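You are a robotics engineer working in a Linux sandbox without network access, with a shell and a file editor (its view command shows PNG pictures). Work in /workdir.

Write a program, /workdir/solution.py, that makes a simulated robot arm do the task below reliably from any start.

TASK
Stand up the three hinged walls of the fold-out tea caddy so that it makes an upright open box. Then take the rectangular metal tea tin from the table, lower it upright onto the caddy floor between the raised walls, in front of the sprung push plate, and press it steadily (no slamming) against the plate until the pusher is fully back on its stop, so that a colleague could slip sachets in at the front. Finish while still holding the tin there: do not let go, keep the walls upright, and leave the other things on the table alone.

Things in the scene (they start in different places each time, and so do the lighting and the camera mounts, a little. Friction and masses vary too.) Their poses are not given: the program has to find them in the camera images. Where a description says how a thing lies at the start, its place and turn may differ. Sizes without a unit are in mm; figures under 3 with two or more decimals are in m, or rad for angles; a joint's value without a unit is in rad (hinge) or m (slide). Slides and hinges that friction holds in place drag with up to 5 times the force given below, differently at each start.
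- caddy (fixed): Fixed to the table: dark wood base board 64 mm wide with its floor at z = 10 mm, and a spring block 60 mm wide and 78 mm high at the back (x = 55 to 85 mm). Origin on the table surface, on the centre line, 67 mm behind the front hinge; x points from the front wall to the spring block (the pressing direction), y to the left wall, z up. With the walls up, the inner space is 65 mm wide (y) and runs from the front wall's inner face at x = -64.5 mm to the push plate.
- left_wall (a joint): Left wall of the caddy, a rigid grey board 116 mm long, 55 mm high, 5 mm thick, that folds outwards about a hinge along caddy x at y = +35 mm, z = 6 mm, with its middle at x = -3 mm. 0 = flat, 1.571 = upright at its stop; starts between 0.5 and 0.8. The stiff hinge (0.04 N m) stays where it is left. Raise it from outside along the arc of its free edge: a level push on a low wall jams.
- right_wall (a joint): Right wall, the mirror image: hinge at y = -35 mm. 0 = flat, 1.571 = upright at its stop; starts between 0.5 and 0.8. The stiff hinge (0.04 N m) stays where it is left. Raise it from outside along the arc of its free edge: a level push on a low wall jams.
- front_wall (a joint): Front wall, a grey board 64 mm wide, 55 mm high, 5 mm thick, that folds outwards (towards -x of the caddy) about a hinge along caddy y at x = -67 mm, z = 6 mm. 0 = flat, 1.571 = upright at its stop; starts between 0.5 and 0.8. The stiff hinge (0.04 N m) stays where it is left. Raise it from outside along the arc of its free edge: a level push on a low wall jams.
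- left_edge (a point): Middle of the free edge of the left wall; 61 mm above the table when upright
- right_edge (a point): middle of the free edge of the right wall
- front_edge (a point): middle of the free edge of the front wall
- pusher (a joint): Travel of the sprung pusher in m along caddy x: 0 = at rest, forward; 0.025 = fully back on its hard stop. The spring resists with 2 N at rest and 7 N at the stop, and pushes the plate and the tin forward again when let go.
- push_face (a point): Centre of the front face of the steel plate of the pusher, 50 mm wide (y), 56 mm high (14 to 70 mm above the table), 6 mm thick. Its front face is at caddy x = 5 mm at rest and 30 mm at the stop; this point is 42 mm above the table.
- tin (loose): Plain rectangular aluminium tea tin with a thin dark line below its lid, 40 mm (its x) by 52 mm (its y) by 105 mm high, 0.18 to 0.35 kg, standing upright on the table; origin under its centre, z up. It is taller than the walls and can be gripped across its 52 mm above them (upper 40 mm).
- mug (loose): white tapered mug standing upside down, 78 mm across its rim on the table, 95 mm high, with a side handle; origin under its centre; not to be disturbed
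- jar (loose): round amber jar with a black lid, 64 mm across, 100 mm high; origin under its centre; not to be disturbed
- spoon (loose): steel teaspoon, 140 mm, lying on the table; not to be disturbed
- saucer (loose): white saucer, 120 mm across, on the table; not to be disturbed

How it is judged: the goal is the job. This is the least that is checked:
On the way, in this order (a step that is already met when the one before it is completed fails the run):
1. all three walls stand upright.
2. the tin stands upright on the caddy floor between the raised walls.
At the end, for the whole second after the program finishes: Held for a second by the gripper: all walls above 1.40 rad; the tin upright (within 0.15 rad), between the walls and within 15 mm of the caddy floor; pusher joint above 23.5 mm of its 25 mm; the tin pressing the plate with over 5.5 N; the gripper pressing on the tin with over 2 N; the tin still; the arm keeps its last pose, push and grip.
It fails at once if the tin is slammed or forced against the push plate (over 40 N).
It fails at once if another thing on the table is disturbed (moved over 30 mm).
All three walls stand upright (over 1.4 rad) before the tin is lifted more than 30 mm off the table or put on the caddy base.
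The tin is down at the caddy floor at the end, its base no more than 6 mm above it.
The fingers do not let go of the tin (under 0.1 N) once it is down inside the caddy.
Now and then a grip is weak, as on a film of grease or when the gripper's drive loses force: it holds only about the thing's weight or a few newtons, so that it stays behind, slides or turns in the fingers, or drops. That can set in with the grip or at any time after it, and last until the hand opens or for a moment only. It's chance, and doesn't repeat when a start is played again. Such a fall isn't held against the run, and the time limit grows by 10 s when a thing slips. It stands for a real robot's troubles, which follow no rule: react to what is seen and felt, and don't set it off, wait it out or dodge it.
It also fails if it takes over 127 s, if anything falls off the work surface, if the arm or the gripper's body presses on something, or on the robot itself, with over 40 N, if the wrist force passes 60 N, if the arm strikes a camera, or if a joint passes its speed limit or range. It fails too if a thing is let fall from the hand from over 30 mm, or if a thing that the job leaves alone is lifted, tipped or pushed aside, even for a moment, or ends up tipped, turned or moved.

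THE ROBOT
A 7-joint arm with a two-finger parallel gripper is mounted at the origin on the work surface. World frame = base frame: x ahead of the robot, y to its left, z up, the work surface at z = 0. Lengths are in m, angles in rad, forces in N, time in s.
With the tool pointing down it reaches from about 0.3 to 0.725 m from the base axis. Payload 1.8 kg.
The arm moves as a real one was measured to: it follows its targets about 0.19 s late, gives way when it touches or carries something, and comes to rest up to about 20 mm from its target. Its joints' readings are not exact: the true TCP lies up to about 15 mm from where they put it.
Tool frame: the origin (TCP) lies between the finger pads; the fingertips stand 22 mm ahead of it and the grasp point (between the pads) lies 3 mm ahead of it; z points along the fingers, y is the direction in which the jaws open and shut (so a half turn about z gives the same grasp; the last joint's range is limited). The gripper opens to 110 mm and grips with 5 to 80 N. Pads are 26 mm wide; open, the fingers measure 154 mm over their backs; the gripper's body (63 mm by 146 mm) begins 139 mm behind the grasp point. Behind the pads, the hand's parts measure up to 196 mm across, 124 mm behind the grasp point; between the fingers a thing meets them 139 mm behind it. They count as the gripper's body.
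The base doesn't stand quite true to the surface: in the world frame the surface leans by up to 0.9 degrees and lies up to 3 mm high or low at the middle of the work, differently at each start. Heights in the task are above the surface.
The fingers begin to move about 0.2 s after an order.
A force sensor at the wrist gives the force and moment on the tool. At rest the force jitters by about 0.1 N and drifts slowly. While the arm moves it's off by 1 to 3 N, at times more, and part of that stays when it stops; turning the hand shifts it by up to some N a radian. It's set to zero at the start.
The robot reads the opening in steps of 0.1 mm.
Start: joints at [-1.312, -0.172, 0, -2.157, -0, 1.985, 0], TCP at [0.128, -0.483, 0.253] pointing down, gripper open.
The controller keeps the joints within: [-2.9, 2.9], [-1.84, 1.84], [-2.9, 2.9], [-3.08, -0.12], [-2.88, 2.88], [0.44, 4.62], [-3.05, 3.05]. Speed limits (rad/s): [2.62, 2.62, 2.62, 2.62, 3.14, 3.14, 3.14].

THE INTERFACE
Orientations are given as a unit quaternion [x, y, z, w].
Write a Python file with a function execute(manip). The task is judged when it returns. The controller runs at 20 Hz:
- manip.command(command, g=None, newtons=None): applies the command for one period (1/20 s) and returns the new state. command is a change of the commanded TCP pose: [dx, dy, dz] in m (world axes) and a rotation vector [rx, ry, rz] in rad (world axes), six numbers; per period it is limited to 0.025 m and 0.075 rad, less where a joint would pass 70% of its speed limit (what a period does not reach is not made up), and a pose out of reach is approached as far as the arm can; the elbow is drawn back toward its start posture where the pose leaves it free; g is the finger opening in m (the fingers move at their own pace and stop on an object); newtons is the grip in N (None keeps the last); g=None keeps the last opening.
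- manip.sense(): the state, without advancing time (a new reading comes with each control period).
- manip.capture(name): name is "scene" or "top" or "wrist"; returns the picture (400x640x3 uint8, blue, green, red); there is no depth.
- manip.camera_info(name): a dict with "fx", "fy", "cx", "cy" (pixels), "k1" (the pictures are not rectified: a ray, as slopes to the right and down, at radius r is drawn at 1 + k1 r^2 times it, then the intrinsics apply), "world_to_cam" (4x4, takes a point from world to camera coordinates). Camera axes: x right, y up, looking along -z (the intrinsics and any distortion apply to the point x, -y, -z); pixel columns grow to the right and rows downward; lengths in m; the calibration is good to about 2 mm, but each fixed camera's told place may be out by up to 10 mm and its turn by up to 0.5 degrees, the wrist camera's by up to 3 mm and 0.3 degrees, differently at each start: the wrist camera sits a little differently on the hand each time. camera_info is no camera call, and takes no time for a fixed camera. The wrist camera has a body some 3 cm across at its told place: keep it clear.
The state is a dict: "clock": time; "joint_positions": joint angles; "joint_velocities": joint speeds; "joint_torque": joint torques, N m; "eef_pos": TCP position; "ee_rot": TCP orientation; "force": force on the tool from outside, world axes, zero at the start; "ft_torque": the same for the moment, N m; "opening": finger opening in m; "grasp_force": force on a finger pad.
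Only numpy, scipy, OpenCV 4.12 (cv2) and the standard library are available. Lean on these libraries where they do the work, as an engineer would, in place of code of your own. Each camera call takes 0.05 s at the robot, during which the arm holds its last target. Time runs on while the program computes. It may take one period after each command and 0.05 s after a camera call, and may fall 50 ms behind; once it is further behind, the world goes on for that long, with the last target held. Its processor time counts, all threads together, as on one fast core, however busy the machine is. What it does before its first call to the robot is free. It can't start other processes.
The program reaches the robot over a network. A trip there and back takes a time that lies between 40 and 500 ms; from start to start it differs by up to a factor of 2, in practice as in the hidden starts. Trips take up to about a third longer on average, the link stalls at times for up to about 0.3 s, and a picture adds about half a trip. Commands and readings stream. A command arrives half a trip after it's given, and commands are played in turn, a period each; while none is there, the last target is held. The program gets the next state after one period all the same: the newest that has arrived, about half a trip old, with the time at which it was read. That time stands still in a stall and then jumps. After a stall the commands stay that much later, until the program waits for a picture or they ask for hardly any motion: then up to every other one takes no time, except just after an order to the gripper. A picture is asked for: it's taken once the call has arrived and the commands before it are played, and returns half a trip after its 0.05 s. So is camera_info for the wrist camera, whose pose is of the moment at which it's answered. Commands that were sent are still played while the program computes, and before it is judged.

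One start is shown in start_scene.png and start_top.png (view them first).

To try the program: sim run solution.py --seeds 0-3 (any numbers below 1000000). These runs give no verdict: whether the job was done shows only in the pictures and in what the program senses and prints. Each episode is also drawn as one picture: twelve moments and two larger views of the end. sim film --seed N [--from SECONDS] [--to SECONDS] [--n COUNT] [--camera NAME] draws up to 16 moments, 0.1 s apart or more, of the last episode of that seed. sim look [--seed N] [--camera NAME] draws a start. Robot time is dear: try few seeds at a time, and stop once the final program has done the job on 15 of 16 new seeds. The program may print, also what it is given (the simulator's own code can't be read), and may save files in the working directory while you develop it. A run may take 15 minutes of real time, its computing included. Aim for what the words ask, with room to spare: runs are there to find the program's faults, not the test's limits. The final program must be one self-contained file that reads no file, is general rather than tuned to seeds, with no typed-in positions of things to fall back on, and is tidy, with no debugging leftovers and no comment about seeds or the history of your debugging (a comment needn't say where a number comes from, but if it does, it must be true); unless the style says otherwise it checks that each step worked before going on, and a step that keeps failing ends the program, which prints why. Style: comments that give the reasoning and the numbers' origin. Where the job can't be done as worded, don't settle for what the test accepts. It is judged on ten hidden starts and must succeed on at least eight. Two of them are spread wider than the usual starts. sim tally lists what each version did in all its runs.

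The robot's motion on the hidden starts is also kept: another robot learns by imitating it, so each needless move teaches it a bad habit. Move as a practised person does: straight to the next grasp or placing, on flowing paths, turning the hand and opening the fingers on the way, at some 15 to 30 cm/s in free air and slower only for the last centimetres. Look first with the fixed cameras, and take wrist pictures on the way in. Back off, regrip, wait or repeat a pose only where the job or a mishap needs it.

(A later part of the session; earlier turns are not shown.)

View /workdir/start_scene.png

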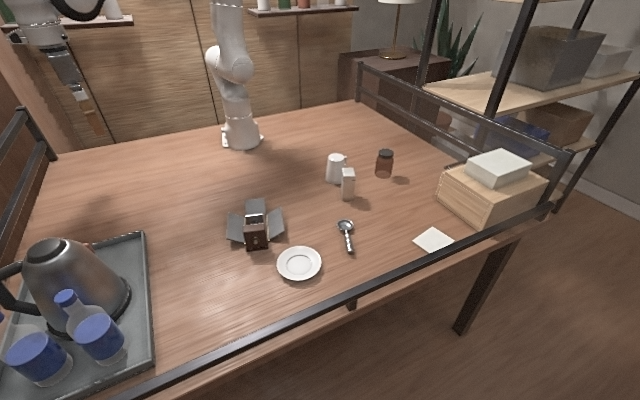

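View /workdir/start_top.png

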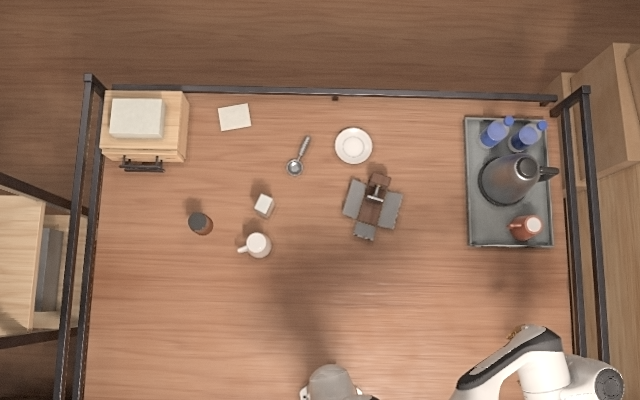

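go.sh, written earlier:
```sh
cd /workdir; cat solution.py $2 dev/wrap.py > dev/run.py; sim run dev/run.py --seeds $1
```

```bash
cd /workdir && cat -n solution.py | sed -n 1,400p
```

```bash
cd /workdir && cat -n solution.py | sed -n '400,$p'
```

```bash
cd /workdir && cat dev/go.sh dev/wrap.py dev/show.py dev/t2.py dev/rim.py dev/ends.py; ls data | wc -l; ls -t data | head -30; sim tally | tail -20
```

```text
     1	"""Fold up the tea caddy's walls, stand the tin in it and hold it against the pusher.
     2	
     3	The top camera finds caddy and tin to a few centimetres. Everything finer comes from wrist
     4	pictures taken on the way in: they share the errors of the joint readings, so those cancel.
     5	
     6	The walls are scooped up with the shut fingers. The tin is gripped across its 40 mm, with the
     7	jaws along the pressing direction, so that a pad pushes it and not friction alone.
     8	
     9	Units are m, rad, N and s. A *frame* is (x, y, z, yaw) of a thing's origin. A hand *pose* is
    10	(x, y, z, yaw, pitch, lean) of the point between the fingertips; with all three angles at zero
    11	the fingers point down, the jaws lie along world y and the wrist camera is on the +x side.
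    12	"""
    13	import itertools
    14	from collections import deque
    15	
    16	import cv2
    17	import numpy as np
    18	from scipy.ndimage import map_coordinates
    19	from scipy.optimize import least_squares
    20	from scipy.spatial.transform import Rotation
    21	
    22	cv2.setNumThreads(1)  # all threads' time is charged, so more of them gain nothing
    23	
    24	# The robot, from its description.
    25	PERIOD = 0.05
    26	TIP_AHEAD = 0.022
    27	FINGER_HALF_WIDTH = 0.013
    28	# A finger is a wedge: (height above its tip, thickness), read off wrist pictures and rounded up.
    29	FINGER_PROFILE = [(0.0, 0.003), (0.025, 0.017), (0.055, 0.030), (0.12, 0.042), (0.15, 0.050)]
    30	DESCENT_MISS = -0.004  # going down, the hand runs this far outside its path (measured)
    31	UP = np.array([0, 0, 1, 0, 0, 0])
    32	WRIST = [0, 0, 0.39]  # roughly where the arm's wrist is, seen from the fingertips
    33	
    34	# The things, from the task. A wall is (direction in which it folds out, distance of its hinge
    35	# from the caddy's origin, extent along the hinge); they are raised in this order.
    36	WALLS = {"left": (np.pi / 2, 0.035, (-0.055, 0.061)),
    37	         "front": (np.pi, 0.067, (-0.032, 0.032)),
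    38	         "right": (-np.pi / 2, 0.035, (-0.061, 0.055))}
    39	WALL_HEIGHT, WALL_HALF, HINGE_Z, FLOOR_Z = 0.055, 0.0025, 0.006, 0.010
    40	TIN_X, TIN_Y, TIN_HEIGHT = 0.040, 0.052, 0.105
    41	TIN_RIM = 0.0009  # its rounded edges mirror the table; set so that seen and felt heights agree
    42	PRESSED_X = 0.030 - TIN_X / 2  # caddy x of the tin's middle with the pusher on its stop
    43	
    44	# Choices.
    45	FREE_SPEED, NEAR_SPEED = 0.28, 0.15
    46	TURN_SPEED = np.array([1.35, 0.65, 0.65])  # tilting swings the whole forearm, so it is slower
    47	UPRIGHT = 1.48      # half way from the 1.40 asked for to the stop: 5 mm at the wall's edge
    48	GRIP_DEPTH = 0.035  # leaves the tips 80 mm high in the caddy, 10 mm over the plate
    49	GRIP_N, FIRM_GRIP_N = 45, 75  # some 13 times the heaviest tin's weight; more after a slip
    50	WEAK_N = 20         # pad force below which the drive has lost its grip
    51	CARRY_Z = 0.125     # of the tin's base: 25 mm over the jar, the tallest thing on the way
    52	ENTRY_X = -0.028    # about midway between the front wall and the plate
    53	ENTRY_Z = 0.085     # still over the walls if the tin has slid 20 mm down in the fingers
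    54	PRESS_N = 10.5      # the spring's 7 N plus floor friction; the link's delay adds about 3 N more
    55	
    56	
    57	class GiveUp(Exception):
    58	    """A step keeps failing."""
    59	
    60	
    61	class Lost(Exception):
    62	    """The tin should be in the hand and is not."""
    63	
    64	
    65	class Unseen(Exception):
    66	    """The tin is not where it was expected."""
    67	
    68	
    69	class Unfit(Exception):
    70	    """The tin is still in the hand, but the step cannot go on like this."""
    71	
    72	
    73	# ---------------------------------------------------------------------------------- geometry
    74	
    75	def rot_z(angle):
    76	    c, s = np.cos(angle), np.sin(angle)
    77	    return np.array([[c, -s, 0], [s, c, 0], [0, 0, 1.0]])
    78	
    79	
    80	def wrap(angle, around=0.0, period=2 * np.pi):
    81	    """The equivalent of angle that is nearest to around."""
    82	    return around + (angle - around + period / 2) % period - period / 2
    83	
    84	
    85	def bearing_of(point):
    86	    return np.arctan2(point[1], point[0])
    87	
    88	
    89	def to_world(frame, points):
    90	    return np.asarray(points) @ rot_z(frame[3]).T + frame[:3]
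    91	
    92	
    93	def to_frame(frame, points):
    94	    return (np.asarray(points) - frame[:3]) @ rot_z(frame[3])
    95	
    96	
    97	def attitude(pose):
    98	    return Rotation.from_euler("ZYX", pose[3:])
    99	
   100	
   101	def hand_to_world(pose, points):
   102	    return np.asarray(points) @ attitude(pose).as_matrix().T + pose[:3]
   103	
   104	
   105	def corners(xs, ys, zs):
   106	    return np.array(list(itertools.product(xs, ys, zs)), float)
   107	
   108	
   109	def finger_points(opening):
   110	    """Points on the two fingers, in the hand's frame."""
   111	    heights = np.arange(0, 0.151, 0.01)
   112	    return np.array([[[x, side * (opening / 2 + y), z]
   113	                      for z, thick in zip(heights, np.interp(heights, *zip(*FINGER_PROFILE)))
   114	                      for y in (0, thick) for x in (-FINGER_HALF_WIDTH, FINGER_HALF_WIDTH)]
   115	                     for side in (-1, 1)])
   116	
   117	
   118	def wall_edge(hinge, angle):
   119	    """How far out and how high a wall's outer free edge is."""
   120	    c, s = np.cos(angle), np.sin(angle)
   121	    return hinge + WALL_HEIGHT * c + WALL_HALF * s, HINGE_Z + WALL_HEIGHT * s - WALL_HALF * c
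   122	
   123	
   124	def caddy_boxes(caddy):
   125	    """Corners of the three walls, the plate and the block; caddy is its frame and wall angles."""
   126	    boxes = []
   127	    for (bearing, hinge, span), angle in zip(WALLS.values(), caddy[4:]):
   128	        c, s = np.cos(angle), np.sin(angle)
   129	        board = corners((0.002, WALL_HEIGHT), span, (-WALL_HALF, WALL_HALF))  # the pin hides 2 mm
   130	        board = board @ np.array([[c, 0, s], [0, 1, 0], [-s, 0, c]]) + [hinge, 0, HINGE_Z]
   131	        boxes.append(board @ rot_z(bearing).T)
   132	    boxes.append(corners((0.005, 0.011), (-0.025, 0.025), (0.014, 0.070)))
   133	    boxes.append(corners((0.055, 0.085), (-0.030, 0.030), (FLOOR_Z, 0.078)))
   134	    return to_world(caddy, boxes)
   135	
   136	
   137	def tin_box(frame, size):
   138	    return to_world(frame, corners((-size[0] / 2, size[0] / 2), (-size[1] / 2, size[1] / 2), (0, size[2])))
   139	
   140	
   141	def top_face(frame, size):
   142	    """The tin's upper face, the only one that shows bright: the others mirror the wood."""
   143	    x, y = size[0] / 2 - TIN_RIM, size[1] / 2 - TIN_RIM
   144	    return to_world(frame, [corners((-x, x), (-y, y), (size[2] - 0.0005, size[2]))])
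   145	
   146	
   147	# The tin's extent along its frame's x, y and z, for each way it can come to rest.
   148	STANDING = (TIN_X, TIN_Y, TIN_HEIGHT)
   149	LYING = [(TIN_HEIGHT, TIN_Y, TIN_X), (TIN_HEIGHT, TIN_X, TIN_Y)]
   150	
   151	
   152	def patch(x, y, length, width):
   153	    """1 inside a rectangle and 0 outside, with a 4 mm ramp for the pictures' blur."""
   154	    return np.clip(0.5 + np.minimum(length / 2 - abs(x), width / 2 - abs(y)) / 0.004, 0, 1)
   155	
   156	
   157	def open_caddy_pattern(x, y):
   158	    """The three grey walls from above, at the middle of their starting range (0.65 rad)."""
   159	    return patch(x + 0.003, abs(y) - 0.057, 0.116, 0.044) + patch(x + 0.089, y, 0.044, 0.064)
   160	
   161	
   162	# ------------------------------------------------------------------------------------ vision
   163	
   164	class View:
   165	    """One picture and its camera. Grey and metal things are told from the wood by their lack
   166	    of colour, which, unlike brightness, survives shadows and changes of lighting."""
   167	
   168	    def __init__(self, image, lens, world_to_cam, hidden=()):
   169	        self.lens, self.world_to_cam, self.hidden = lens, np.asarray(world_to_cam), list(hidden)
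   170	        self.blue, _, red = cv2.split(image.astype(np.float32))
   171	        warmth = (red - self.blue) / (red + self.blue + 10)
   172	        # The wood's own warmth: the median over 160 pixels, much wider than any one thing.
   173	        small = np.clip(warmth[::4, ::4] * 500, 40, 255).astype(np.uint8)
   174	        wood = cv2.resize(cv2.medianBlur(small, 41), warmth.shape[::-1]) / np.float32(500)
   175	        self.grey = np.clip(1 - warmth / wood, 0, 1)
   176	        self.silver = self.grey * self.blue  # grey and bright
   177	        self.brown = cv2.GaussianBlur(red - self.blue, (0, 0), 0.8)  # linear, so good for edges
   178	
   179	    def project(self, points):
   180	        cam = points @ self.world_to_cam[:3, :3].T + self.world_to_cam[:3, 3]
   181	        u, v = cam[..., 0] / -cam[..., 2], cam[..., 1] / cam[..., 2]
   182	        lens = self.lens
   183	        bend = 1 + lens["k1"] * (u * u + v * v)
   184	        return np.stack([lens["fx"] * u * bend + lens["cx"], lens["fy"] * v * bend + lens["cy"]], -1)
   185	
   186	    @staticmethod
   187	    def read(layer, pixels):
   188	        return map_coordinates(layer, pixels.T[::-1], order=1, mode="nearest").T
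   189	
   190	    def cover(self, solids):
   191	        """Mask of the pixels that convex solids cover, with 2 pixels to spare."""
   192	        mask = np.zeros(self.grey.shape, np.uint8)
   193	        for solid in solids:
   194	            hull = cv2.convexHull(self.project(solid).round().astype(np.int32))
   195	            cv2.fillConvexPoly(mask, hull, 1)
   196	            cv2.polylines(mask, [hull], True, 1, 5)
   197	        return mask
   198	
   199	    def match(self, layer, pattern, radius, centre, reach, yaws, step):
   200	        """Best (correlation, x, y, yaw) of a flat pattern, within reach of centre and at its height."""
   201	        xs, ys = (c + np.arange(-r - radius, r + radius, step) for c, r in zip(centre, reach))
   202	        grid = np.stack(np.broadcast_arrays(xs[:, None], ys[None], centre[2]), -1)
   203	        plan = cv2.remap(layer, self.project(grid).astype(np.float32), None, cv2.INTER_LINEAR)
   204	        # A fine chequer lowers the normalised score of faint look-alikes, such as the jar's dark lid.
   205	        plan += np.float32(0.07 * plan.max()) * (-1) ** np.indices(plan.shape).sum(0)
   206	        n = int(radius / step)
   207	        x, y = step * np.mgrid[-n:n + 1, -n:n + 1]
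   208	        found = []
   209	        for yaw in yaws:
   210	            c, s = np.cos(yaw), np.sin(yaw)
   211	            template = pattern(c * x + s * y, c * y - s * x).astype(np.float32)
   212	            _, score, _, (j, i) = cv2.minMaxLoc(cv2.matchTemplate(plan, template, cv2.TM_CCOEFF_NORMED))
   213	            found.append((score, xs[i + n], ys[j + n], yaw))
   214	        return max(found)
   215	
   216	    def match_tin(self, size, centre, reach, yaws, step, ignore=0):
   217	        """Correlation and frame of the tin's upper face; centre is on the surface it rests on."""
   218	        score, x, y, yaw = self.match(self.silver * (1 - ignore), lambda x, y: patch(x, y, *size[:2]),
   219	                                      max(size[:2]) / 2 + 0.014, np.add(centre, [0, 0, size[2]]),
   220	                                      reach, yaws, step)
   221	        return score, np.array([x, y, centre[2], yaw])
   222	
   223	    def outline(self, boxes, count):
   224	        """A point every 3 pixels on the uncovered outlines of the first count boxes: the two
   225	        corners it lies between, its share of the way, and the outward normal in the picture."""
   226	        rows = []
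   227	        for k in range(count):
   228	            covered = self.cover([*boxes[:k], *boxes[k + 1:], *self.hidden])
   229	            pixels = self.project(boxes[k]).astype(np.float32)
   230	            hull = cv2.convexHull(pixels, returnPoints=False).ravel()
   231	            for i, j in zip(hull, np.roll(hull, -1)):
   232	                dx, dy = pixels[j] - pixels[i]
   233	                length = np.hypot(dx, dy)
   234	                share = np.arange(3, length - 3, 3) / length
   235	                at = pixels[i] + share[:, None] * [dx, dy]
   236	                free = map_coordinates(covered, at.T[::-1], order=0, cval=1) == 0
   237	                rows += [(8 * k + i, 8 * k + j, t, dy / length, -dx / length) for t in share[free]]
   238	        rows = np.array(rows).reshape(-1, 5)
   239	        return rows[:, 0].astype(int), rows[:, 1].astype(int), rows[:, 2:3], rows[:, 3:]
   240	
   241	    def fit(self, model, count, guess, spread, reaches):
   242	        """Fit the first count boxes of model(params) to the grey-to-brown edges, looking for them
   243	        within each of reaches (pixels) in turn. spread is how far guess is trusted. Returns the
   244	        params and the share of the outline that the picture bears out."""
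   245	        guess, spread = np.array(guess, float), np.array(spread)
   246	        params = guess
   247	        for reach in reaches:
   248	            first, second, share, normal = self.outline(model(params), count)
   249	            if len(share) < 8:
   250	                return guess, 0.0
   251	
   252	            def predicted(p):
   253	                points = model(p).reshape(-1, 3)
   254	                return self.project(points[first] * (1 - share) + points[second] * share)
   255	
   256	            steps = np.arange(-reach, reach + 0.1, 0.25)
   257	            outward = normal[:, None]
   258	            lines = predicted(params)[:, None] + steps[:, None] * outward
   259	            edge = self.read(self.brown, lines + outward) - self.read(self.brown, lines - outward)
   260	            edge *= self.read(self.grey, lines - 2 * outward) > 0.5
   261	            best = edge.argmax(1)
   262	            clear = (edge.max(1) > 4) & (best > 0) & (best < len(steps) - 1)
   263	            seen = lines[np.arange(len(best)), best]
   264	
   265	            def misses(p):
   266	                return ((predicted(p) - seen) * normal).sum(1)[clear]
   267	
   268	            def costs(p):  # stray edges count only linearly, the guess keeps its full weight
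   269	                miss = misses(p)
   270	                return np.r_[miss / (1 + (miss / 0.7) ** 2) ** 0.25, (p - guess) / spread]
   271	
   272	            params = least_squares(costs, params, x_scale=spread, max_nfev=15).x
   273	        return params, np.sum(abs(misses(params)) < 1.5) / len(share)
   274	
   275	    def wall_angles(self, caddy):
   276	        """Follow each free edge's arc outwards to where the grey board ends."""
   277	        angles = np.arange(0.3, 1.85, 0.01)
   278	        found = []
   279	        for bearing, hinge, span in WALLS.values():
   280	            out, high = wall_edge(hinge, angles[:, None])
   281	            edges = np.stack(np.broadcast_arrays(out, 0.85 * np.linspace(*span, 30), high), -1)
   282	            at = self.project(to_world(caddy, edges @ rot_z(bearing).T))
   283	            brown, grey = (np.median(self.read(layer, at), 1) for layer in (self.brown, self.grey))
   284	            found.append(angles[3 + np.argmax((brown[:-6] - brown[6:]) * (grey[6:] > 0.4))])
   285	        return np.array(found)
   286	
   287	    def lid_end(self, tin, size):
   288	        """+1 or -1: the end of a lying tin, along its frame's x, that has the lid's dark line."""
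   289	        def darkest_dip(end):
   290	            along, across = end * np.arange(0.024, 0.047, 0.0005), np.linspace(-0.012, 0.012, 13)
   291	            points = to_world(tin, corners(along, across, size[2:]))
   292	            level = self.read(self.blue, self.project(points)).reshape(len(along), -1).mean(1)
   293	            return np.max(1 - level[5:-5] / np.minimum(level[:-10], level[10:]))
   294	
   295	        return max((1, -1), key=darkest_dip)
   296	
   297	
   298	# ------------------------------------------------------------------------------------ motion
   299	
   300	class Arm:
   301	    """Streams straight legs through a 0.45 s smoothing window, so that successive moves flow
   302	    into one another, and takes out the few millimetres by which the arm misses its targets."""
   303	
   304	    WINDOW = np.hanning(11)[1:-1] / 5
   305	    MEMORY = 24  # periods; outlasts the longest trip plus the arm's own lag
   306	
   307	    def __init__(self, manip):
   308	        self.manip = manip
   309	        self.lens = manip.camera_info("wrist")
   310	        self.state = manip.sense()
   311	        self.goal = np.zeros(6)
   312	        self.goal = self.sent = self.home = self.pose()
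   313	        # Taken once, at rest: asking with every picture would cost a trip each time.
   314	        self.hand_to_cam = self.lens["world_to_cam"] @ self.hand_matrix()
   315	        self.recent = deque([self.goal] * len(self.WINDOW), len(self.WINDOW))
   316	        self.offset = np.zeros(6)  # where the arm goes minus where it is sent
   317	        self.free = np.eye(6)
   318	        self.trail = deque([(self.sent, self.free)] * self.MEMORY, self.MEMORY)
   319	        self.opening = self.newtons = None
   320	        self.watch = None  # called after every period; may raise
   321	
   322	    def pose(self):
   323	        tool = Rotation.from_quat(self.state["ee_rot"])
   324	        yaw, pitch, lean = (tool * Rotation.from_rotvec([np.pi, 0, 0])).as_euler("ZYX")
   325	        return np.r_[self.state["eef_pos"] + tool.apply([0, 0, TIP_AHEAD]), wrap(yaw, self.goal[3]), pitch, lean]
   326	
   327	    def hand_matrix(self):
   328	        pose, matrix = self.pose(), np.eye(4)
   329	        matrix[:3, :3], matrix[:3, 3] = attitude(pose).as_matrix(), pose[:3]
   330	        return matrix
   331	
   332	    def yield_along(self, *directions):
   333	        """From now on the arm may be held back along these perpendicular world directions, so
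   334	        a miss there is contact and must not be corrected."""
   335	        rows = np.array([np.r_[d, 0, 0, 0] for d in directions]).reshape(-1, 6)
   336	        self.free = np.eye(6) - rows.T @ rows
   337	
   338	    def freeze_offset(self):
   339	        self.free = np.zeros((6, 6))
   340	
   341	    def step(self, target):
   342	        self.goal = target
   343	        self.recent.append(target)
   344	        wanted = self.WINDOW @ np.array(self.recent) - self.offset
   345	        shift = hand_to_world(wanted, [0, 0, TIP_AHEAD]) - hand_to_world(self.sent, [0, 0, TIP_AHEAD])
   346	        turn = (attitude(wanted) * attitude(self.sent).inv()).as_rotvec()
   347	        self.state = self.manip.command(np.r_[shift, turn], self.opening, self.newtons)
   348	        self.sent = wanted
   349	        self.trail.append((wanted, self.free))
   350	        self.learn_offset()
   351	        if self.watch:
   352	            self.watch()
   353	
   354	    def learn_offset(self):
   355	        """Compare the reading with the nearest point of the path sent lately. That needs no
   356	        knowledge of the delay. Fast legs count little: their misses are only passing."""
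   357	        scale = np.array([1, 1, 1, 0.2, 0.2, 0.2])  # a radian counts as 0.2 m
   358	        path = np.array([sent for sent, _ in self.trail]) * scale
   359	        legs, away = np.diff(path, axis=0), (self.pose() - self.offset) * scale - path[:-1]
   360	        away -= np.clip((away * legs).sum(1) / ((legs * legs).sum(1) + 1e-12), 0, 1)[:, None] * legs
   361	        nearest = np.linalg.norm(away, axis=1).argmin()
   362	        gain = 0.1 / (1 + (np.linalg.norm(legs[nearest]) / PERIOD / 0.1) ** 2)
   363	        free = self.trail[nearest + 1][1]
   364	        self.offset = np.clip(self.offset + gain * free @ away[nearest] / scale, -0.025 / scale, 0.025 / scale)
   365	
   366	    def follow(self, targets, until):
   367	        for target in targets:
   368	            self.step(target)
   369	            if until and until():
   370	                return True
   371	        return False
   372	
   373	    def move(self, pose, speed, until=None):
   374	        """A straight leg; True if until() cut it short."""
   375	        way = pose - self.goal
   376	        wrist_way = hand_to_world(pose, WRIST) - hand_to_world(self.goal, WRIST)
   377	        duration = max(np.linalg.norm(way[:3]) / speed, np.linalg.norm(wrist_way) / 0.32,
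   378	                       np.linalg.norm(way[3:] / TURN_SPEED))
   379	        return self.follow(np.linspace(self.goal, pose, max(1, round(duration / PERIOD)) + 1)[1:], until)
   380	
   381	    def hold(self, seconds, until=None):
   382	        return self.follow([self.goal] * round(seconds / PERIOD), until)
   383	
   384	    def rise_to(self, z):
   385	        if self.goal[2] < z:
   386	            self.move(np.r_[self.goal[:2], z, self.goal[3:]], NEAR_SPEED)
   387	
   388	    def look_from(self, pose):
   389	        """Go to pose and take a wrist picture. The reading that comes with it is half a trip
   390	        newer than the picture, so the arm eases in and has to be at rest."""
   391	        way = pose - self.goal
   392	        self.freeze_offset()
   393	        self.move(pose - way * min(1, 0.025 / (np.linalg.norm(way[:3]) + 1e-9)), FREE_SPEED)
   394	        self.move(pose, 0.09)
   395	        self.hold(0.75)
   396	        image = self.manip.capture("wrist")
   397	        self.state = self.manip.sense()
   398	        pose = self.pose()
   399	        # The miss at rest carries over into the descent that follows, except along the arm's
   400	        # reach, where joint friction makes it about the same in every descent.
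```

```text
   400	        # reach, where joint friction makes it about the same in every descent.
   401	        outward = np.r_[pose[:2] / np.hypot(*pose[:2]), 0, 0, 0, 0]
   402	        self.offset = pose - self.sent
   403	        self.offset += (DESCENT_MISS - self.offset @ outward) * outward
   404	        self.goal = self.sent + self.offset
   405	        self.yield_along()
   406	        self.recent.extend([self.goal] * len(self.recent))
   407	        self.trail.extend([(self.sent, self.free)] * self.MEMORY)
   408	        fingers = hand_to_world(pose, finger_points(self.state["opening"]))
   409	        return View(image, self.lens, self.hand_to_cam @ np.linalg.inv(self.hand_matrix()), fingers)
   410	
   411	
   412	# --------------------------------------------------------------------------------------- job
   413	
   414	class Job:
   415	    def __init__(self, manip):
   416	        self.manip = manip
   417	        self.arm = Arm(manip)
   418	        self.top = self.things = None  # the newest top picture, and a mask of what is in the way
   419	        self.top_shift = np.zeros(3)   # from places in that picture to the arm's own coordinates
   420	        self.caddy = None              # frame and starting wall angles
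   421	        self.centre_y = 0.0            # the middle between the raised walls, in the caddy's frame
   422	        self.tin, self.tin_size = None, STANDING  # where and how the tin rests, or last rested
   423	        self.base = None               # middle of the held tin's base, in the hand's frame
   424	        self.unloaded = None           # wrist force with the tin touching nothing but the pads
   425	        self.weak_periods = 0
   426	
   427	    def run(self):
   428	        self.survey()
   429	        self.raise_walls(self.measure_caddy())
   430	        self.tin[:3] += self.top_shift
   431	        for _ in range(6):
   432	            try:
   433	                if self.tin_size != STANDING:
   434	                    self.stand_tin_up()
   435	                self.grip_tin()
   436	                if not self.in_caddy(self.tin):
   437	                    self.bring_tin()
   438	                self.press()
   439	                return
   440	            except (Lost, Unseen) as mishap:
   441	                print("Recovering:", mishap)
   442	                self.find_tin_again(look_below=isinstance(mishap, Lost))
   443	            except Unfit as mishap:
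   444	                print("Starting over with the tin:", mishap)
   445	        raise GiveUp("the tin did not get into the caddy in six tries")
   446	
   447	    def over_caddy(self, x, y, z, yaw=-np.pi / 2):
   448	        return np.r_[to_world(self.caddy, [x, y, z]), self.caddy[3] + yaw, 0, 0]
   449	
   450	    def in_caddy(self, tin):
   451	        x, y, _ = to_frame(self.caddy, tin[:3])
   452	        return -0.065 < x < 0.03 and abs(y) < 0.033
   453	
   454	    # The overview.
   455	
   456	    def take_top_view(self):
   457	        lens = self.manip.camera_info("top")
   458	        self.top = View(self.manip.capture("top"), lens, lens["world_to_cam"])
   459	        # The opening removes streaks of glare on the wood.
   460	        self.things = cv2.morphologyEx((self.top.grey > 0.4).astype(np.uint8), cv2.MORPH_OPEN, np.ones((3, 3)))
   461	
   462	    def search_tin(self, size, ignore):
   463	        """Look for the tin everywhere the arm can reach."""
   464	        return self.top.match_tin(size, (0.5, 0.1, 0), (0.3, 0.55), np.arange(0, np.pi, 0.13), 0.003, ignore)
   465	
   466	    def survey(self):
   467	        for _ in range(3):
   468	            self.take_top_view()
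   469	            score, x, y, yaw = self.top.match(self.top.grey, open_caddy_pattern, 0.124, (0.55, 0, 0.022),
   470	                                              (0.25, 0.42), np.arange(-1.2, 1.21, 0.08), 0.004)
   471	            self.caddy, agreement = self.top.fit(caddy_boxes, 3, [x, y, 0, yaw, 0.65, 0.65, 0.65],
   472	                                                 [0.02, 0.02, 0.001, 0.1, 0.1, 0.1, 0.1], (3, 2))
   473	            tin_score, self.tin = self.search_tin(STANDING, self.top.cover(caddy_boxes(self.caddy)))
   474	            if score > 0.55 and agreement > 0.5 and tin_score > 0.7:  # true matches score over 0.7 and about 0.9
   475	                return
   476	        raise GiveUp("the top camera does not show the caddy and the tin")
   477	
   478	    def room(self, apart_from):
   479	        """Distance from each pixel of the top picture to the nearest thing but the given solids."""
   480	        things = self.things & (1 - self.top.cover([solid - self.top_shift for solid in apart_from]))
   481	        height = np.linalg.inv(self.top.world_to_cam)[2, 3] - TIN_HEIGHT
   482	        return cv2.distanceTransform(1 - things, cv2.DIST_L2, 5) * height / self.top.lens["fx"]
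   483	
   484	    def crowding(self, room, points):
   485	        """Zero if the points keep 20 mm from all things, which are taken to be as tall as the tin.
   486	        Of the tall ones only the top shows, so each point is also looked up at that height."""
   487	        points = points.reshape(-1, 3) - self.top_shift
   488	        points = points[points[:, 2] < TIN_HEIGHT + 0.005]
   489	        points = np.r_[points, points * [1, 1, 0] + [0, 0, 0.1]]
   490	        return np.sum(np.clip(1 - View.read(room, self.top.project(points)) / 0.02, 0, 1) ** 2)
   491	
   492	    # The walls.
   493	
   494	    def measure_caddy(self):
   495	        """Take the caddy's frame from the wrist camera, on the way to the left wall."""
   496	        self.arm.opening, self.arm.newtons = 0.0, GRIP_N
   497	        rough = self.caddy
   498	        for height in (0.15, 0.19):
   499	            view = self.arm.look_from(self.over_caddy(-0.03, 0.055, height))
   500	            _, x, y, yaw = view.match(view.grey, open_caddy_pattern, 0.124, rough[:3] + [0, 0, 0.022],
   501	                                      (0.06, 0.06), rough[3] + np.array([-0.06, 0, 0.06]), 0.003)
   502	            caddy, agreement = view.fit(caddy_boxes, 3, [x, y, 0, yaw, *rough[4:]],
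   503	                                        [0.01, 0.01, 0.01, 0.1, 0.1, 0.1, 0.1], (10, 5, 3))
   504	            if agreement > 0.7:
   505	                self.caddy, self.top_shift = caddy, caddy[:3] - rough[:3]
   506	                return caddy[4:]
   507	        raise GiveUp("the wrist camera does not show the caddy")
   508	
   509	    def stroke(self, name, angle, along, berth, overshoot):
   510	        """Legs (pose, speed) that take the shut fingers down outside a wall, berth clear of it,
   511	        scoop it up along the arc of its edge, press it home and leave."""
   512	        bearing, hinge, _ = WALLS[name]
   513	        # The fingers' flat side does the pushing: their tapered backs would press the wall down.
   514	        yaw = 0 if name == "front" else -np.pi / 2
   515	        hinge += FINGER_HALF_WIDTH
   516	        out, high = wall_edge(hinge, angle)
   517	        # The tips start 28 mm below the edge and end 15 mm below it. Rising faster than the edge
   518	        # makes friction help, and makes up for the soft arm sagging under the push.
   519	        low = max(high - 0.028, 0.008)
   520	        legs = [(out + berth, 0.078, FREE_SPEED), (out + berth, low, NEAR_SPEED), (out + 0.004, low, 0.05)]
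   521	        for step in np.linspace(angle, np.pi / 2, 5)[1:]:
   522	            out, high = wall_edge(hinge, step)
   523	            legs.append((out, high - 0.015, 0.07))
   524	        # The last millimetre is slow to let the lagging arm get there.
   525	        legs += [(out - overshoot, high - 0.015, 0.07), (out - overshoot - 0.001, high - 0.015, 0.005),
   526	                 (out + 0.004, high - 0.011, NEAR_SPEED), (out + 0.012, 0.080, NEAR_SPEED)]
   527	        return [(self.over_caddy(*rot_z(bearing) @ [r, along, z], yaw), speed) for r, z, speed in legs]
   528	
   529	    def best_stroke(self, name, angle, overshoot):
   530	        """The first stroke, in order of preference, that keeps the fingers clear of other things."""
   531	        floor = to_world(self.caddy, corners((-0.07, 0.085), (-0.035, 0.035), (FLOOR_Z,)))
   532	        room, fingers = self.room([*caddy_boxes(self.caddy), floor]), finger_points(0)
   533	        if name == "front":
   534	            places = (0, -0.02, 0.02)
   535	        else:  # towards the front for choice, where the way to the next wall is shortest
   536	            places = np.sign(WALLS[name][0]) * np.array([0.025, 0.04, 0.052, 0, -0.025, -0.045])
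   537	        rated = []
   538	        for rank, (berth, along) in enumerate(itertools.product((0.014, 0.009), places)):
   539	            legs = self.stroke(name, angle, along, berth, overshoot)
   540	            crowding = self.crowding(room, hand_to_world(legs[1][0], fingers))
   541	            rated.append((crowding + 0.1 * rank, rank, legs))
   542	            if crowding == 0:
   543	                break
   544	        return min(rated)[2]
   545	
   546	    def look_at_walls(self):
   547	        return self.arm.look_from(self.over_caddy(-0.03, 0.06, 0.14)).wall_angles(self.caddy)
   548	
   549	    def raise_walls(self, angles):
   550	        # Sideways the arm gives about 3 mm per newton (measured), and the stiffest hinge takes
   551	        # 3.6 N at the edge; the first overshoot covers that and the camera's error.
   552	        for overshoot in (0.019, 0.026, 0.032):
   553	            strokes = [self.best_stroke(name, angle, overshoot)
   554	                       for name, angle in zip(WALLS, angles) if angle < UPRIGHT]
   555	            if not strokes:
   556	                break
   557	            self.arm.opening = 0.0
   558	            self.arm.freeze_offset()
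   559	            for pose, speed in itertools.chain(*strokes):
   560	                self.arm.move(pose, speed)
   561	            x, y, _ = to_frame(self.caddy, self.arm.goal[:3])
   562	            self.arm.move(self.over_caddy(0.8 * x, 0.8 * y, 0.11), FREE_SPEED)
   563	            angles = self.look_at_walls()
   564	        if min(angles) < UPRIGHT:
   565	            raise GiveUp(f"the walls (left, front, right) stay at {np.round(angles, 2)} rad")
   566	        self.centre_y = WALL_HEIGHT * (angles[2] - angles[0]) / 2
   567	
   568	    # Taking the tin.
   569	
   570	    def locate_tin(self, view_pose):
   571	        """Refine self.tin from a wrist picture, which is returned."""
   572	        size, yaws = self.tin_size, self.tin[3] + np.arange(-0.4, 0.41, 0.1)
   573	        for higher in (0, 0.04):  # a second angle changes what the metal mirrors
   574	            view = self.arm.look_from(view_pose + higher * UP)
   575	            score, rough = view.match_tin(size, self.tin[:3], (0.04, 0.04), yaws, 0.002)
   576	            if self.in_caddy(rough) and score > 0.5:
   577	                self.tin = rough  # between grey walls the lid has no edges against wood to fit
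   578	                return view
   579	            tin, agreement = view.fit(lambda p: top_face(p, size), 1, rough, [0.01, 0.01, 0.002, 0.1], (6, 3))
   580	            if score > 0.6 and agreement > 0.65:
   581	                self.tin = tin
   582	                return view
   583	        raise Unseen("the wrist camera does not show the tin where it should be")
   584	
   585	    def open_for(self, width, grasp):
   586	        """14 mm to spare on each side, or down to 8 mm if the grasp pose has close neighbours."""
   587	        room = self.room([tin_box(self.tin, self.tin_size)])
   588	        for spare in (0.014, 0.011, 0.008):
   589	            self.arm.opening = width + 2 * spare
   590	            if self.crowding(room, hand_to_world(grasp, finger_points(self.arm.opening))) < 2:
   591	                break
   592	
   593	    def open_off(self, width):
   594	        """Open 7 mm a side from a tin of this width."""
   595	        self.arm.opening = width + 0.014
   596	        self.arm.hold(1.5, lambda: self.arm.state["opening"] > width + 0.011)
   597	
   598	    def close_on(self, width):
   599	        arm = self.arm
   600	        arm.hold(0.45)  # the fingers start 0.2 s after the order, just as the arm arrives
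   601	        arm.freeze_offset()
   602	        for again in (False, True):
   603	            if again:  # a weak grip may last until the hand opens
   604	                self.open_off(width)
   605	            arm.opening, arm.newtons = 0.0, GRIP_N
   606	            arm.hold(1.6, lambda: not self.grip_is_weak() or arm.state["opening"] < width - 0.01)
   607	            if abs(arm.state["opening"] - width) > 0.007:
   608	                raise Lost("the fingers did not close on the tin")
   609	            if not self.grip_is_weak():
   610	                break
   611	
   612	    def grip_is_weak(self):
   613	        return self.arm.state["grasp_force"] < WEAK_N
   614	
   615	    def watch_grip(self, patience=np.inf):
   616	        """From now on raise if the tin leaves the fingers, or the grip stays weak for patience s."""
   617	        def watch():
   618	            if self.arm.state["opening"] < TIN_X - 0.01:
   619	                raise Lost("the tin has slipped out of the fingers")
   620	            self.weak_periods = self.weak_periods + 1 if self.grip_is_weak() else 0
   621	            if self.weak_periods * PERIOD > patience:
   622	                raise Unfit("the grip has gone weak")
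   623	
   624	        self.weak_periods, self.arm.watch = 0, watch
   625	
   626	    def grip_tin(self):
   627	        arm = self.arm
   628	
   629	        def at(z, back=0.0):
   630	            return np.r_[to_world(self.tin, [0, back, z]), self.tin[3] - np.pi / 2, 0, 0]
   631	
   632	        # Of the two equal grasps take the one with less turn to the caddy, unless the last joint
   633	        # (about bearing minus yaw) would come within 0.35 rad of its limit.
   634	        self.tin[3] = wrap(self.tin[3], max(self.caddy[3], bearing_of(self.tin) - 2.7 + np.pi), np.pi)
   635	        self.open_for(TIN_X, at(TIN_HEIGHT - GRIP_DEPTH))
   636	        self.locate_tin(at(TIN_HEIGHT + 0.04, back=0.02))  # a little back, so the tips hide nothing
   637	        self.unloaded = arm.state["force"]
   638	        arm.move(at(TIN_HEIGHT + 0.017), 0.1)
   639	        arm.move(at(TIN_HEIGHT - GRIP_DEPTH), 0.08)
   640	        self.close_on(TIN_X)
   641	        pose = arm.pose()
   642	        self.base = attitude(pose).inv().apply(self.tin[:3] - pose[:3]) * [1, 0, 1]  # the jaws centre it
   643	
   644	    def holding_at(self, frame, point):
   645	        """The hand pose that puts the tin's base at a point of a frame, squared up to it."""
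   646	        pose = np.r_[to_world(frame, point), frame[3] - np.pi / 2, 0, 0]
   647	        pose[:3] -= attitude(pose).apply(self.base)
   648	        return pose
   649	
   650	    def tin_at(self, x, z):
   651	        return self.holding_at(self.caddy, [x, self.centre_y, z])
   652	
   653	    def tin_place(self):
   654	        """Where the held tin's base is now, in the caddy's frame."""
   655	        return to_frame(self.caddy, hand_to_world(self.arm.pose(), self.base))
   656	
   657	    def measure_hold(self, view_pose):
   658	        """See how the tin sits in the hand: it may have slid."""
   659	        view = self.arm.look_from(view_pose)
   660	        view.hidden = []  # the lid is nearer to the camera than the fingers beside it
   661	        pose = self.arm.pose()
   662	        fits = [view.fit(lambda p: hand_to_world(pose, top_face(np.r_[p, np.pi / 2], STANDING)), 1,
   663	                         self.base - [0, 0, slid], [0.01, 0.01, 0.01], (10, 5, 3)) for slid in (0, 0.018)]
   664	        base, agreement = max(fits, key=lambda fit: fit[1])
   665	        if agreement < 0.45:
   666	            raise Unfit("the tin sits askew in the hand")
   667	        self.base = base
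   668	        depth = TIN_HEIGHT + base[2]
   669	        if depth < GRIP_DEPTH - 0.012:
   670	            self.arm.newtons = FIRM_GRIP_N  # the plate pries harder at a shorter grip
   671	        return depth
   672	
   673	    # Into the caddy.
   674	
   675	    def bring_tin(self):
   676	        """Lift the tin, carry it over and lower it; if that goes wrong, put it back."""
   677	        arm = self.arm
   678	        try:
   679	            self.watch_grip(patience=1.0)
   680	            arm.move(self.holding_at(self.tin, [0, 0, CARRY_Z]), NEAR_SPEED)
   681	            arm.move(self.tin_at(ENTRY_X, CARRY_Z), FREE_SPEED)
   682	            # The joints' friction shifts the hand by some 4 mm as a descent begins, so the tin
   683	            # is looked at and lined up after that, just over the rim.
   684	            if self.measure_hold(self.tin_at(ENTRY_X, ENTRY_Z)) < 0.015:
   685	                raise Unfit("the tin has slid to the fingertips")
   686	            self.watch_grip()  # from here on the caddy is the nearest place to set it down
   687	            self.lower()
   688	        except Unfit:
   689	            self.put_back()
   690	            raise
   691	
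   692	    def lower(self):
   693	        arm = self.arm
   694	        self.unloaded = arm.state["force"]
   695	
   696	        def felt():  # well above the floor it takes more than the 3 N that motion can fake
   697	            near_floor = self.tin_place()[2] < FLOOR_Z + 0.006
   698	            return arm.state["force"][2] - self.unloaded[2] > (2 if near_floor else 5.5)
   699	
   700	        def centred():  # there are 6.5 mm to spare on each side
   701	            return abs(self.tin_place()[1] - self.centre_y) < 0.0025
   702	
   703	        aligned = centred()
   704	        arm.move(self.tin_at(ENTRY_X, ENTRY_Z - 0.012), 0.04)
   705	        if not aligned:
   706	            arm.hold(2.5, centred)
   707	        touched = arm.move(self.tin_at(ENTRY_X, 0.025), 0.06, felt)
   708	        # The touch is reported up to 0.9 s late, so aim only a little below the floor at a time.
   709	        arm.yield_along([0, 0, 1])
   710	        for below in (0.008, 0.014, 0.020):
   711	            touched = (touched or arm.move(self.tin_at(ENTRY_X + 0.002, FLOOR_Z - below), 0.035, felt)
   712	                       or arm.hold(1.1, felt))
   713	        if not touched:
   714	            raise Unfit("the tin does not meet the caddy's floor")
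   715	        height = self.tin_place()[2]
   716	        if height > FLOOR_Z + 0.008:  # either it has slid in the fingers, or it is on a wall
   717	            self.measure_hold(self.tin_at(ENTRY_X, height))
   718	            if self.tin_place()[2] > FLOOR_Z + 0.02:
   719	                raise Unfit("the tin has caught on the caddy's rim")
   720	
   721	    def press(self):
   722	        """Push the plate home, and stay there."""
   723	        arm = self.arm
   724	        forward, z = rot_z(self.caddy[3])[:, 0], self.tin_place()[2] - 0.001
   725	
   726	        def push():
   727	            return (self.unloaded - arm.state["force"]) @ forward
   728	
   729	        def pushed_enough():  # or as much as weak fingers can pass on before they are forced apart
   730	            return push() > PRESS_N or arm.state["opening"] > TIN_X + 0.006
   731	
   732	        for last_try in (False, False, True):
   733	            try:
   734	                self.watch_grip(patience=np.inf if last_try else 0.3)
   735	                arm.yield_along([0, 0, 1], forward)
   736	                # The spring's 7 N holds the arm back by some 25 mm, so the first leg ends about
   737	                # where the pusher meets its stop, and the slow one builds up the force.
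   738	                arm.move(self.tin_at(PRESSED_X + 0.025, z), 0.04)
   739	                arm.move(self.tin_at(PRESSED_X + 0.07, z), 0.015, pushed_enough)
   740	                arm.hold(1.0)
   741	                arm.hold(0.5, lambda: not self.grip_is_weak())
   742	                # At the stop the base reads 2 to 8 mm short, as the hand and the pads give.
   743	                short = PRESSED_X - self.tin_place()[0]
   744	                if push() > PRESS_N - 1 and short < 0.012 and not self.grip_is_weak():
   745	                    print(f"Done: holding the tin against the pusher's stop with {push():.1f} N.")
   746	                    return
   747	                raise Unfit(f"pushing with {push():.1f} N, gripping with {arm.state['grasp_force']:.0f} N, "
   748	                            f"the tin reads {short * 1000:.0f} mm short of the stop")
   749	            except Unfit as mishap:
   750	                if last_try:
   751	                    raise GiveUp(f"the press keeps failing: {mishap}") from None
   752	                print("Pressing again:", mishap)
   753	                self.ease_off(z)
   754	
   755	    def ease_off(self, z):
   756	        """Let the pusher come part of the way forward, and renew the grip if it is weak."""
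   757	        arm = self.arm
   758	        self.watch_grip()
   759	        arm.move(self.tin_at(PRESSED_X - 0.005, z), 0.05)
   760	        arm.hold(0.5)
   761	        if self.grip_is_weak():
   762	            # The spring keeps the tin against the pad that pushes it, so the hand stays on the tin.
   763	            self.open_off(TIN_X)
   764	            self.close_on(TIN_X)
   765	
   766	    # Mishaps.
   767	
   768	    def set_down(self, pose, width):
   769	        """Lower the tin onto the table, where it should arrive with the hand at pose, and let go."""
   770	        arm = self.arm
   771	        before = arm.state["force"][2]
   772	
   773	        def felt():
   774	            return arm.state["force"][2] - before > 7
   775	
   776	        arm.yield_along([0, 0, 1])
   777	        if (arm.move(pose + 0.02 * UP, 0.08, felt) or arm.move(pose - 0.006 * UP, 0.04, felt)
   778	                or arm.hold(0.7, felt)):
   779	            arm.move(np.r_[pose[:2], arm.pose()[2], pose[3:]], 0.08)
   780	            arm.hold(0.4)
   781	        arm.watch = None
   782	        self.open_off(width)
   783	
   784	    def put_back(self):
   785	        """Return the held tin to where it stood, the one place known to be free."""
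   786	        arm = self.arm
   787	        self.watch_grip()
   788	        was_lowered = self.in_caddy(arm.goal) and self.tin_place()[2] < ENTRY_Z - 0.01
   789	        above = self.holding_at(self.tin, [0, 0, CARRY_Z])
   790	        if np.linalg.norm((above - arm.goal)[:2]) > 0.005:
   791	            arm.rise_to(above[2])
   792	            arm.move(above, FREE_SPEED)
   793	        self.set_down(self.holding_at(self.tin, [0, 0, 0]), TIN_X)
   794	        arm.rise_to(TIN_HEIGHT + 0.04)
   795	        if was_lowered:
   796	            self.raise_walls(self.look_at_walls())
   797	
   798	    def find_tin_again(self, look_below):
   799	        arm = self.arm
   800	        lost_at = arm.pose()
   801	        arm.watch = None
   802	        arm.rise_to(TIN_HEIGHT + 0.05)
   803	        if look_below and self.tin_size == STANDING:
   804	            # Over its own place or over the caddy, it is most likely standing right there.
   805	            if np.linalg.norm(lost_at[:2] - self.tin[:2]) < 0.03:
   806	                return
   807	            if self.in_caddy(lost_at):
   808	                self.tin = np.r_[to_world(self.caddy, [ENTRY_X, 0, FLOOR_Z]), self.caddy[3]]
   809	                self.raise_walls(self.look_at_walls())
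   810	                return
   811	        last_seen = self.top.cover([tin_box(self.tin, self.tin_size) - self.top_shift])
   812	        if self.base is None:
   813	            others = last_seen  # never held, so the top camera took something else for the tin
   814	        else:  # whatever was already there, away from the caddy, is not the tin
   815	            around_caddy = to_world(self.caddy, corners((-0.125, 0.09), (-0.09, 0.09), (0, TIN_HEIGHT)))
   816	            others = self.things & (1 - last_seen) & (1 - self.top.cover([around_caddy - self.top_shift]))
   817	        arm.move(arm.home, FREE_SPEED)  # out of the top camera's way
   818	        self.take_top_view()
   819	        (score, tin), size = max(((self.search_tin(size, others), size) for size in (STANDING, *LYING)),
   820	                                 key=lambda found: found[0][0])
   821	        if score < 0.65:
   822	            raise GiveUp("the tin is nowhere to be seen")
   823	        tin[:3] += self.top_shift
   824	        self.tin, self.tin_size = tin, size
   825	        if self.in_caddy(tin):
   826	            if size != STANDING:
   827	                raise GiveUp("the tin has fallen across the caddy")
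   828	            self.tin[2] += FLOOR_Z
   829	        self.raise_walls(self.look_at_walls())  # it may have knocked one over
   830	
   831	    def righting_poses(self, tin):
   832	        """Hand poses for standing up a lying tin whose frame's x points to the lid: the grasp,
   833	        tilted 45 degrees over the lid, and the same grasp with the tin upright."""
   834	        hold, low = 0.060, 0.017  # the tips: just past the tin's middle, their corner 8 mm off the table
   835	        tips = to_world(tin, [hold - TIN_HEIGHT / 2, 0, 0])
   836	        yaw = wrap(tin[3] + np.pi, bearing_of(tin))  # the camera on the upper side
   837	        return (np.r_[tips + [0, 0, low], yaw, -np.pi / 4, 0], np.r_[tips + [0, 0, hold], yaw, np.pi / 4, 0])
   838	
   839	    def righting_place(self):
   840	        """The frame nearest to the lying tin's from which it can be stood up: within the wrist's
   841	        reach and the last joint's range, and clear of other things."""
   842	        room, fingers = self.room([tin_box(self.tin, self.tin_size)]), finger_points(0.08)
   843	        caddy = to_world(self.caddy, [-0.01, 0, 0])
   844	
   845	        def suits(tin):
   846	            for pose in self.righting_poses(tin):
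   847	                wrist = hand_to_world(pose, WRIST)
   848	                if not 0.33 < np.hypot(*wrist[:2]) < 0.72 or abs(bearing_of(wrist) - pose[3]) > 2.3:
   849	                    return False
   850	                points = np.r_[hand_to_world(pose, fingers).reshape(-1, 3), tin_box(tin, self.tin_size)]
   851	                if self.crowding(room, points) > 0 or np.hypot(*(points - caddy).T[:2]).min() < 0.11:
   852	                    return False
   853	            return True
   854	
   855	        places = [np.r_[to_world(np.r_[0, 0, self.tin[2], bearing], [radius, 0, 0]), bearing + side]
   856	                  for radius in (0.4, 0.47, 0.54) for bearing in np.arange(-0.6, 1.0, 0.15)
   857	                  for side in (-np.pi / 2, np.pi / 2)]
   858	        places.sort(key=lambda p: np.hypot(*(p - self.tin)[:2]) + 0.1 * abs(wrap(p[3] - self.tin[3])))
   859	        for place in [self.tin, *places]:
   860	            if suits(place):
   861	                return place
   862	        raise GiveUp("there is no room to stand the fallen tin up")
   863	
   864	    def shift_lying_tin(self, place):
   865	        arm, width = self.arm, self.tin_size[1]
   866	        turn = wrap(place[3] - self.tin[3])
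   867	        middle = (bearing_of(self.tin) + bearing_of(place)) / 2
   868	        yaw = wrap(self.tin[3], middle - turn / 2, np.pi)  # shares the turn out over the last joint's range
   869	        start, end = np.r_[self.tin[:3], yaw, 0, 0], np.r_[place[:3], yaw + turn, 0, 0]
   870	        self.open_for(width, start + 0.012 * UP)
   871	        arm.move(start + 0.12 * UP, FREE_SPEED)
   872	        arm.move(start + 0.012 * UP, 0.1)
   873	        self.close_on(width)
   874	        self.watch_grip()
   875	        arm.move(start + 0.14 * UP, NEAR_SPEED)
   876	        arm.move(end + 0.14 * UP, FREE_SPEED)
   877	        self.set_down(end + 0.012 * UP, width)
   878	        arm.rise_to(0.13)
   879	        self.tin = place.copy()
   880	
   881	    def stand_tin_up(self):
   882	        arm, width = self.arm, self.tin_size[1]
   883	        arm.opening = width + 0.024
   884	        yaw = wrap(self.tin[3], bearing_of(self.tin), np.pi)
   885	        view = self.locate_tin(np.r_[to_world(np.r_[self.tin[:3], yaw], [-0.04, 0, 0.14]), yaw, 0, 0])
   886	        if view.lid_end(self.tin, self.tin_size) < 0:
   887	            self.tin[3] += np.pi
   888	        place = self.righting_place()
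   889	        if place is not self.tin:
   890	            self.shift_lying_tin(place)
   891	        grasp, upright = self.righting_poses(self.tin)
   892	        arm.opening = width + 0.028
   893	        arm.move(grasp + 0.11 * UP, FREE_SPEED)
   894	        arm.yield_along()
   895	        arm.move(grasp, 0.07)
   896	        self.close_on(width)
   897	        self.watch_grip()
   898	        arm.move(grasp + 0.05 * UP, 0.1)
   899	        arm.move(upright + 0.035 * UP, NEAR_SPEED)
   900	        self.set_down(upright, width)
   901	        arm.rise_to(TIN_HEIGHT + 0.04)
   902	        # The tin has turned about the fingertips, which were a little below its middle line.
   903	        base = to_world(np.r_[upright[:2], self.tin[2:]], [grasp[2] - self.tin[2] - self.tin_size[2] / 2, 0, 0])
   904	        self.tin = np.r_[base, self.tin[3] + (0 if width == TIN_Y else np.pi / 2)]
   905	        self.tin_size = STANDING
   906	
   907	
   908	def execute(manip):
   909	    try:
   910	        Job(manip).run()
   911	    except GiveUp as reason:
   912	        print("Stopped:", reason)
```

```text
cd /workdir; cat solution.py $2 dev/wrap.py > dev/run.py; sim run dev/run.py --seeds $1

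import pickle as _pk, os as _os, time as _t
np.set_printoptions(precision=4,suppress=True,linewidth=200)
_execute=execute
class _Spy:
    def __init__(s,m): s.m=m;s.log=[];s.pics=[];s.infos={};s.job=None;s.inject=None
    def command(s,c,g=None,n=None):
        if s.inject: g,n=s.inject(g,n)
        st=s.m.command(c,g,n);a=s.job.arm;s.log.append((a.goal.copy(),a.sent.copy(),a.offset.copy(),g,st,s.job.caddy.copy()));return st
    def sense(s): return s.m.sense()
    def capture(s,n):
        im=s.m.capture(n);s.pics.append((n,im,s.m.sense(),len(s.log)));return im
    def camera_info(s,n):
        r=s.m.camera_info(n);s.infos[n]=(r,s.m.sense());return r
_run=Job.run
def _r(self): self.manip.job=self;_run(self)
Job.run=_r
def _trace(cls,name,f=lambda s,r:r):
    o=getattr(cls,name)
    def w(self,*a,**k):
        r=o(self,*a,**k);print(' ',name,f(self,r));return r
    setattr(cls,name,w)
_trace(View,'wall_angles');_trace(View,'lid_end');_trace(Job,'righting_place')
_trace(View,'match_tin');_trace(Job,'measure_hold',lambda s,r:s.base);_trace(Job,'lower',lambda s,r:s.tin_place())
_trace(Job,'press',lambda s,r:(s.tin_place(),s.arm.pose()[4:],(s.arm.state['force']-s.unloaded)@rot_z(s.caddy[3])))
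def execute(m):
    s=_Spy(m)
    try: _execute(s)
    finally:
        t=s.log[0][5];f='/workdir/data/r_%d_%d.pkl'%(t[0]*1000,t[1]*1000);print(f)
        _pk.dump((s.log,s.pics,s.infos),open(f,'wb'))
import sys;sys.path.insert(0,'.')
from solution import *
import pickle
np.set_printoptions(precision=1,suppress=True,linewidth=200,formatter={'float':lambda x:'%6.1f'%x})
log,pics,infos=pickle.load(open(sys.argv[1],'rb'))
a,b,st=(int(x) for x in sys.argv[2:5])
for i,(g,sent,off,o,s,c) in list(enumerate(log))[a:b:st]:
    R=Rotation.from_quat(s['ee_rot']);tip=s['eef_pos']+R.apply([0,0,.022]);e=(R*Rotation.from_rotvec([np.pi,0,0])).as_euler('ZYX');e[0]-=c[3]-np.pi/2
    print(i,'%.2f'%s['clock'],to_frame(c,g[:3])*1e3,to_frame(c,tip)*1e3,np.degrees(e),'off',off[:3]@rot_z(c[3])*1e3,'F',s['force']@rot_z(c[3]),'%.1f %.1f'%(s['opening']*1e3,s['grasp_force']),'PIC' if any(0<=p[3]-i-1<st for p in pics) else '')
ims=[p[1] for p in pics];ims+=[ims[0]*0]*(-len(ims)%3)
cv2.imwrite('m.png',np.vstack([np.hstack(ims[i:i+3]) for i in range(0,len(ims),3)]))
import sys;sys.path.insert(0,'.')
import solution as S
from solution import *
import pickle
np.set_printoptions(precision=4,suppress=True,linewidth=200)
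def mk(infos,pic):
    def H(s):
        R=Rotation.from_quat(s['ee_rot']);M=np.eye(4);M[:3,:3]=(R*Rotation.from_rotvec([np.pi,0,0])).as_matrix();M[:3,3]=s['eef_pos']+R.apply([0,0,.022]);return M
    l,s0=infos['wrist'];M=H(pic[2])
    return View(pic[1],l,l['world_to_cam']@H(s0)@np.linalg.inv(M),[f@M[:3,:3].T+M[:3,3] for f in finger_points(pic[2]['opening'])]),M
if __name__=='__main__':
  src=open('solution.py').read()
  ims=[]
  for f in sys.argv[1:]:
    log,pics,infos=pickle.load(open(f,'rb'));c=log[-1][5]
    v,M=mk(infos,pics[1])
    for s0 in(.002,.003,.004,.005):
        g={};exec(src.replace('corners((0.0025,','corners((%f,'%s0).replace('abs(misses(params)) < 1.5','abs(misses(params)) < .4'),g)
        print(s0,g['View'].fit(v,g['caddy_boxes'],3,c,[0.01,0.01,0.01,.1,.1,.1,.1],(5,3)))
    for i in (3,4,5):
        v,M=mk(infos,pics[i]);ims.append(cv2.resize(pics[i][1][120:320,220:420],None,fx=3,fy=3,interpolation=cv2.INTER_CUBIC))
        if i>3:
            v.hidden=[]
            p,q=v.fit(lid_box,1,[*(M[:3,3]+M[:3,:3]@[0,0,-.068]),np.arctan2(M[1,0],M[0,0])+np.pi/2],[.01,.01,.01,.1],(12,6,3));print('inhand',(p[:3]-M[:3,3])@M[:3,:3],q)
  cv2.imwrite('m.png',np.vstack([np.hstack(ims[i:i+3]) for i in range(0,len(ims),3)]))
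import sys,glob;sys.path.insert(0,'.')
from solution import *
import pickle
np.set_printoptions(precision=1,suppress=True,linewidth=200)
for f in sorted(glob.glob('data/r_*')):
    log,pics,infos=pickle.load(open(f,'rb'));i=pics[4][3];c=log[-1][5];out=[]
    g=to_frame(c,log[i+12][0][:3])
    for l in log[i:i+110:5]:
        s=l[4];R=Rotation.from_quat(s['ee_rot']);b=to_frame(c,s['eef_pos']+R.apply([0,0,.022+.074]));out.append('%d:%.1f'%(b[2]*1e3,(b[1]-g[1])*1e3))
    print(f,round(c[3]-bearing_of(c),2),' '.join(out))
import cv2,numpy as np,sys,glob,subprocess
T=[]
for s in range(int(sys.argv[1]),int(sys.argv[1])+8):
    f=cv2.imread(sorted(glob.glob(f'pics/film_*_{s}.png'))[-1])
    a=cv2.resize(f[0:225,0:300][50:190,90:270],(450,350),interpolation=cv2.INTER_CUBIC);b=cv2.resize(f[450:675,900:1200][50:190,90:270],(450,350),interpolation=cv2.INTER_CUBIC)
    w=cv2.resize(f[820:1030,160:430],(450,350),interpolation=cv2.INTER_CUBIC)
    T.append(np.hstack([w,cv2.addWeighted(a,.5,b,.5,0)]))
cv2.imwrite('m.png',np.vstack([np.hstack(T[i:i+2]) for i in range(0,8,2)]))
8
r_591_-228.pkl
r_599_-253.pkl
r_691_-172.pkl
r_527_-193.pkl
p1_3.pkl
p1_2.pkl
p0_1.pkl
p0_0.pkl
versions 1-1: 2 runs
version 2, dev/p1.py: 2 runs, on seeds 0-1; peak wrist force 13 N, highest fall 0 mm, largest shift of a thing to be left alone 0 mm
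version 3, dev/run.py: 2 runs, on seeds 0-1; peak wrist force 14 N, highest fall 0 mm, largest shift of a thing to be left alone 0 mm
version 4, dev/run.py: 4 runs, on seeds 3,54,59,247; peak wrist force 32 N, highest fall 0 mm, largest shift of a thing to be left alone 0 mm
version 5, dev/run.py: 4 runs, on seeds 3-5,59; peak wrist force 22 N, highest fall 0 mm, largest shift of a thing to be left alone 0 mm
version 6, dev/run.py: 2 runs, on seeds 6-7; peak wrist force 21 N, highest fall 93 mm, largest shift of a thing to be left alone 0 mm
version 7, dev/run.py: 1 runs, on seeds 8; peak wrist force 14 N, highest fall 0 mm, largest shift of a thing to be left alone 0 mm
version 8, dev/run.py: 1 runs, on seeds 9; peak wrist force 14 N, highest fall 0 mm, largest shift of a thing to be left alone 0 mm
version 9, dev/run.py: 1 runs, on seeds 10; peak wrist force 15 N, highest fall 58 mm, largest shift of a thing to be left alone 0 mm
version 10, dev/run.py: 4 runs, on seeds 29,72,144,245; peak wrist force 14 N, highest fall 0 mm, largest shift of a thing to be left alone 0 mm
version 11, solution.py: 16 runs, on seeds 1000-1015; peak wrist force 16 N, highest fall 2 mm, largest shift of a thing to be left alone 0 mm
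version 12, dev/run.py: 1 runs, on seeds 1008; peak wrist force 14 N, highest fall 0 mm, largest shift of a thing to be left alone 0 mm
version 13, dev/run.py: 4 runs, on seeds 2,35,44,1008; peak wrist force 16 N, highest fall 0 mm, largest shift of a thing to be left alone 0 mm
The program as it stands hasn't run.
```

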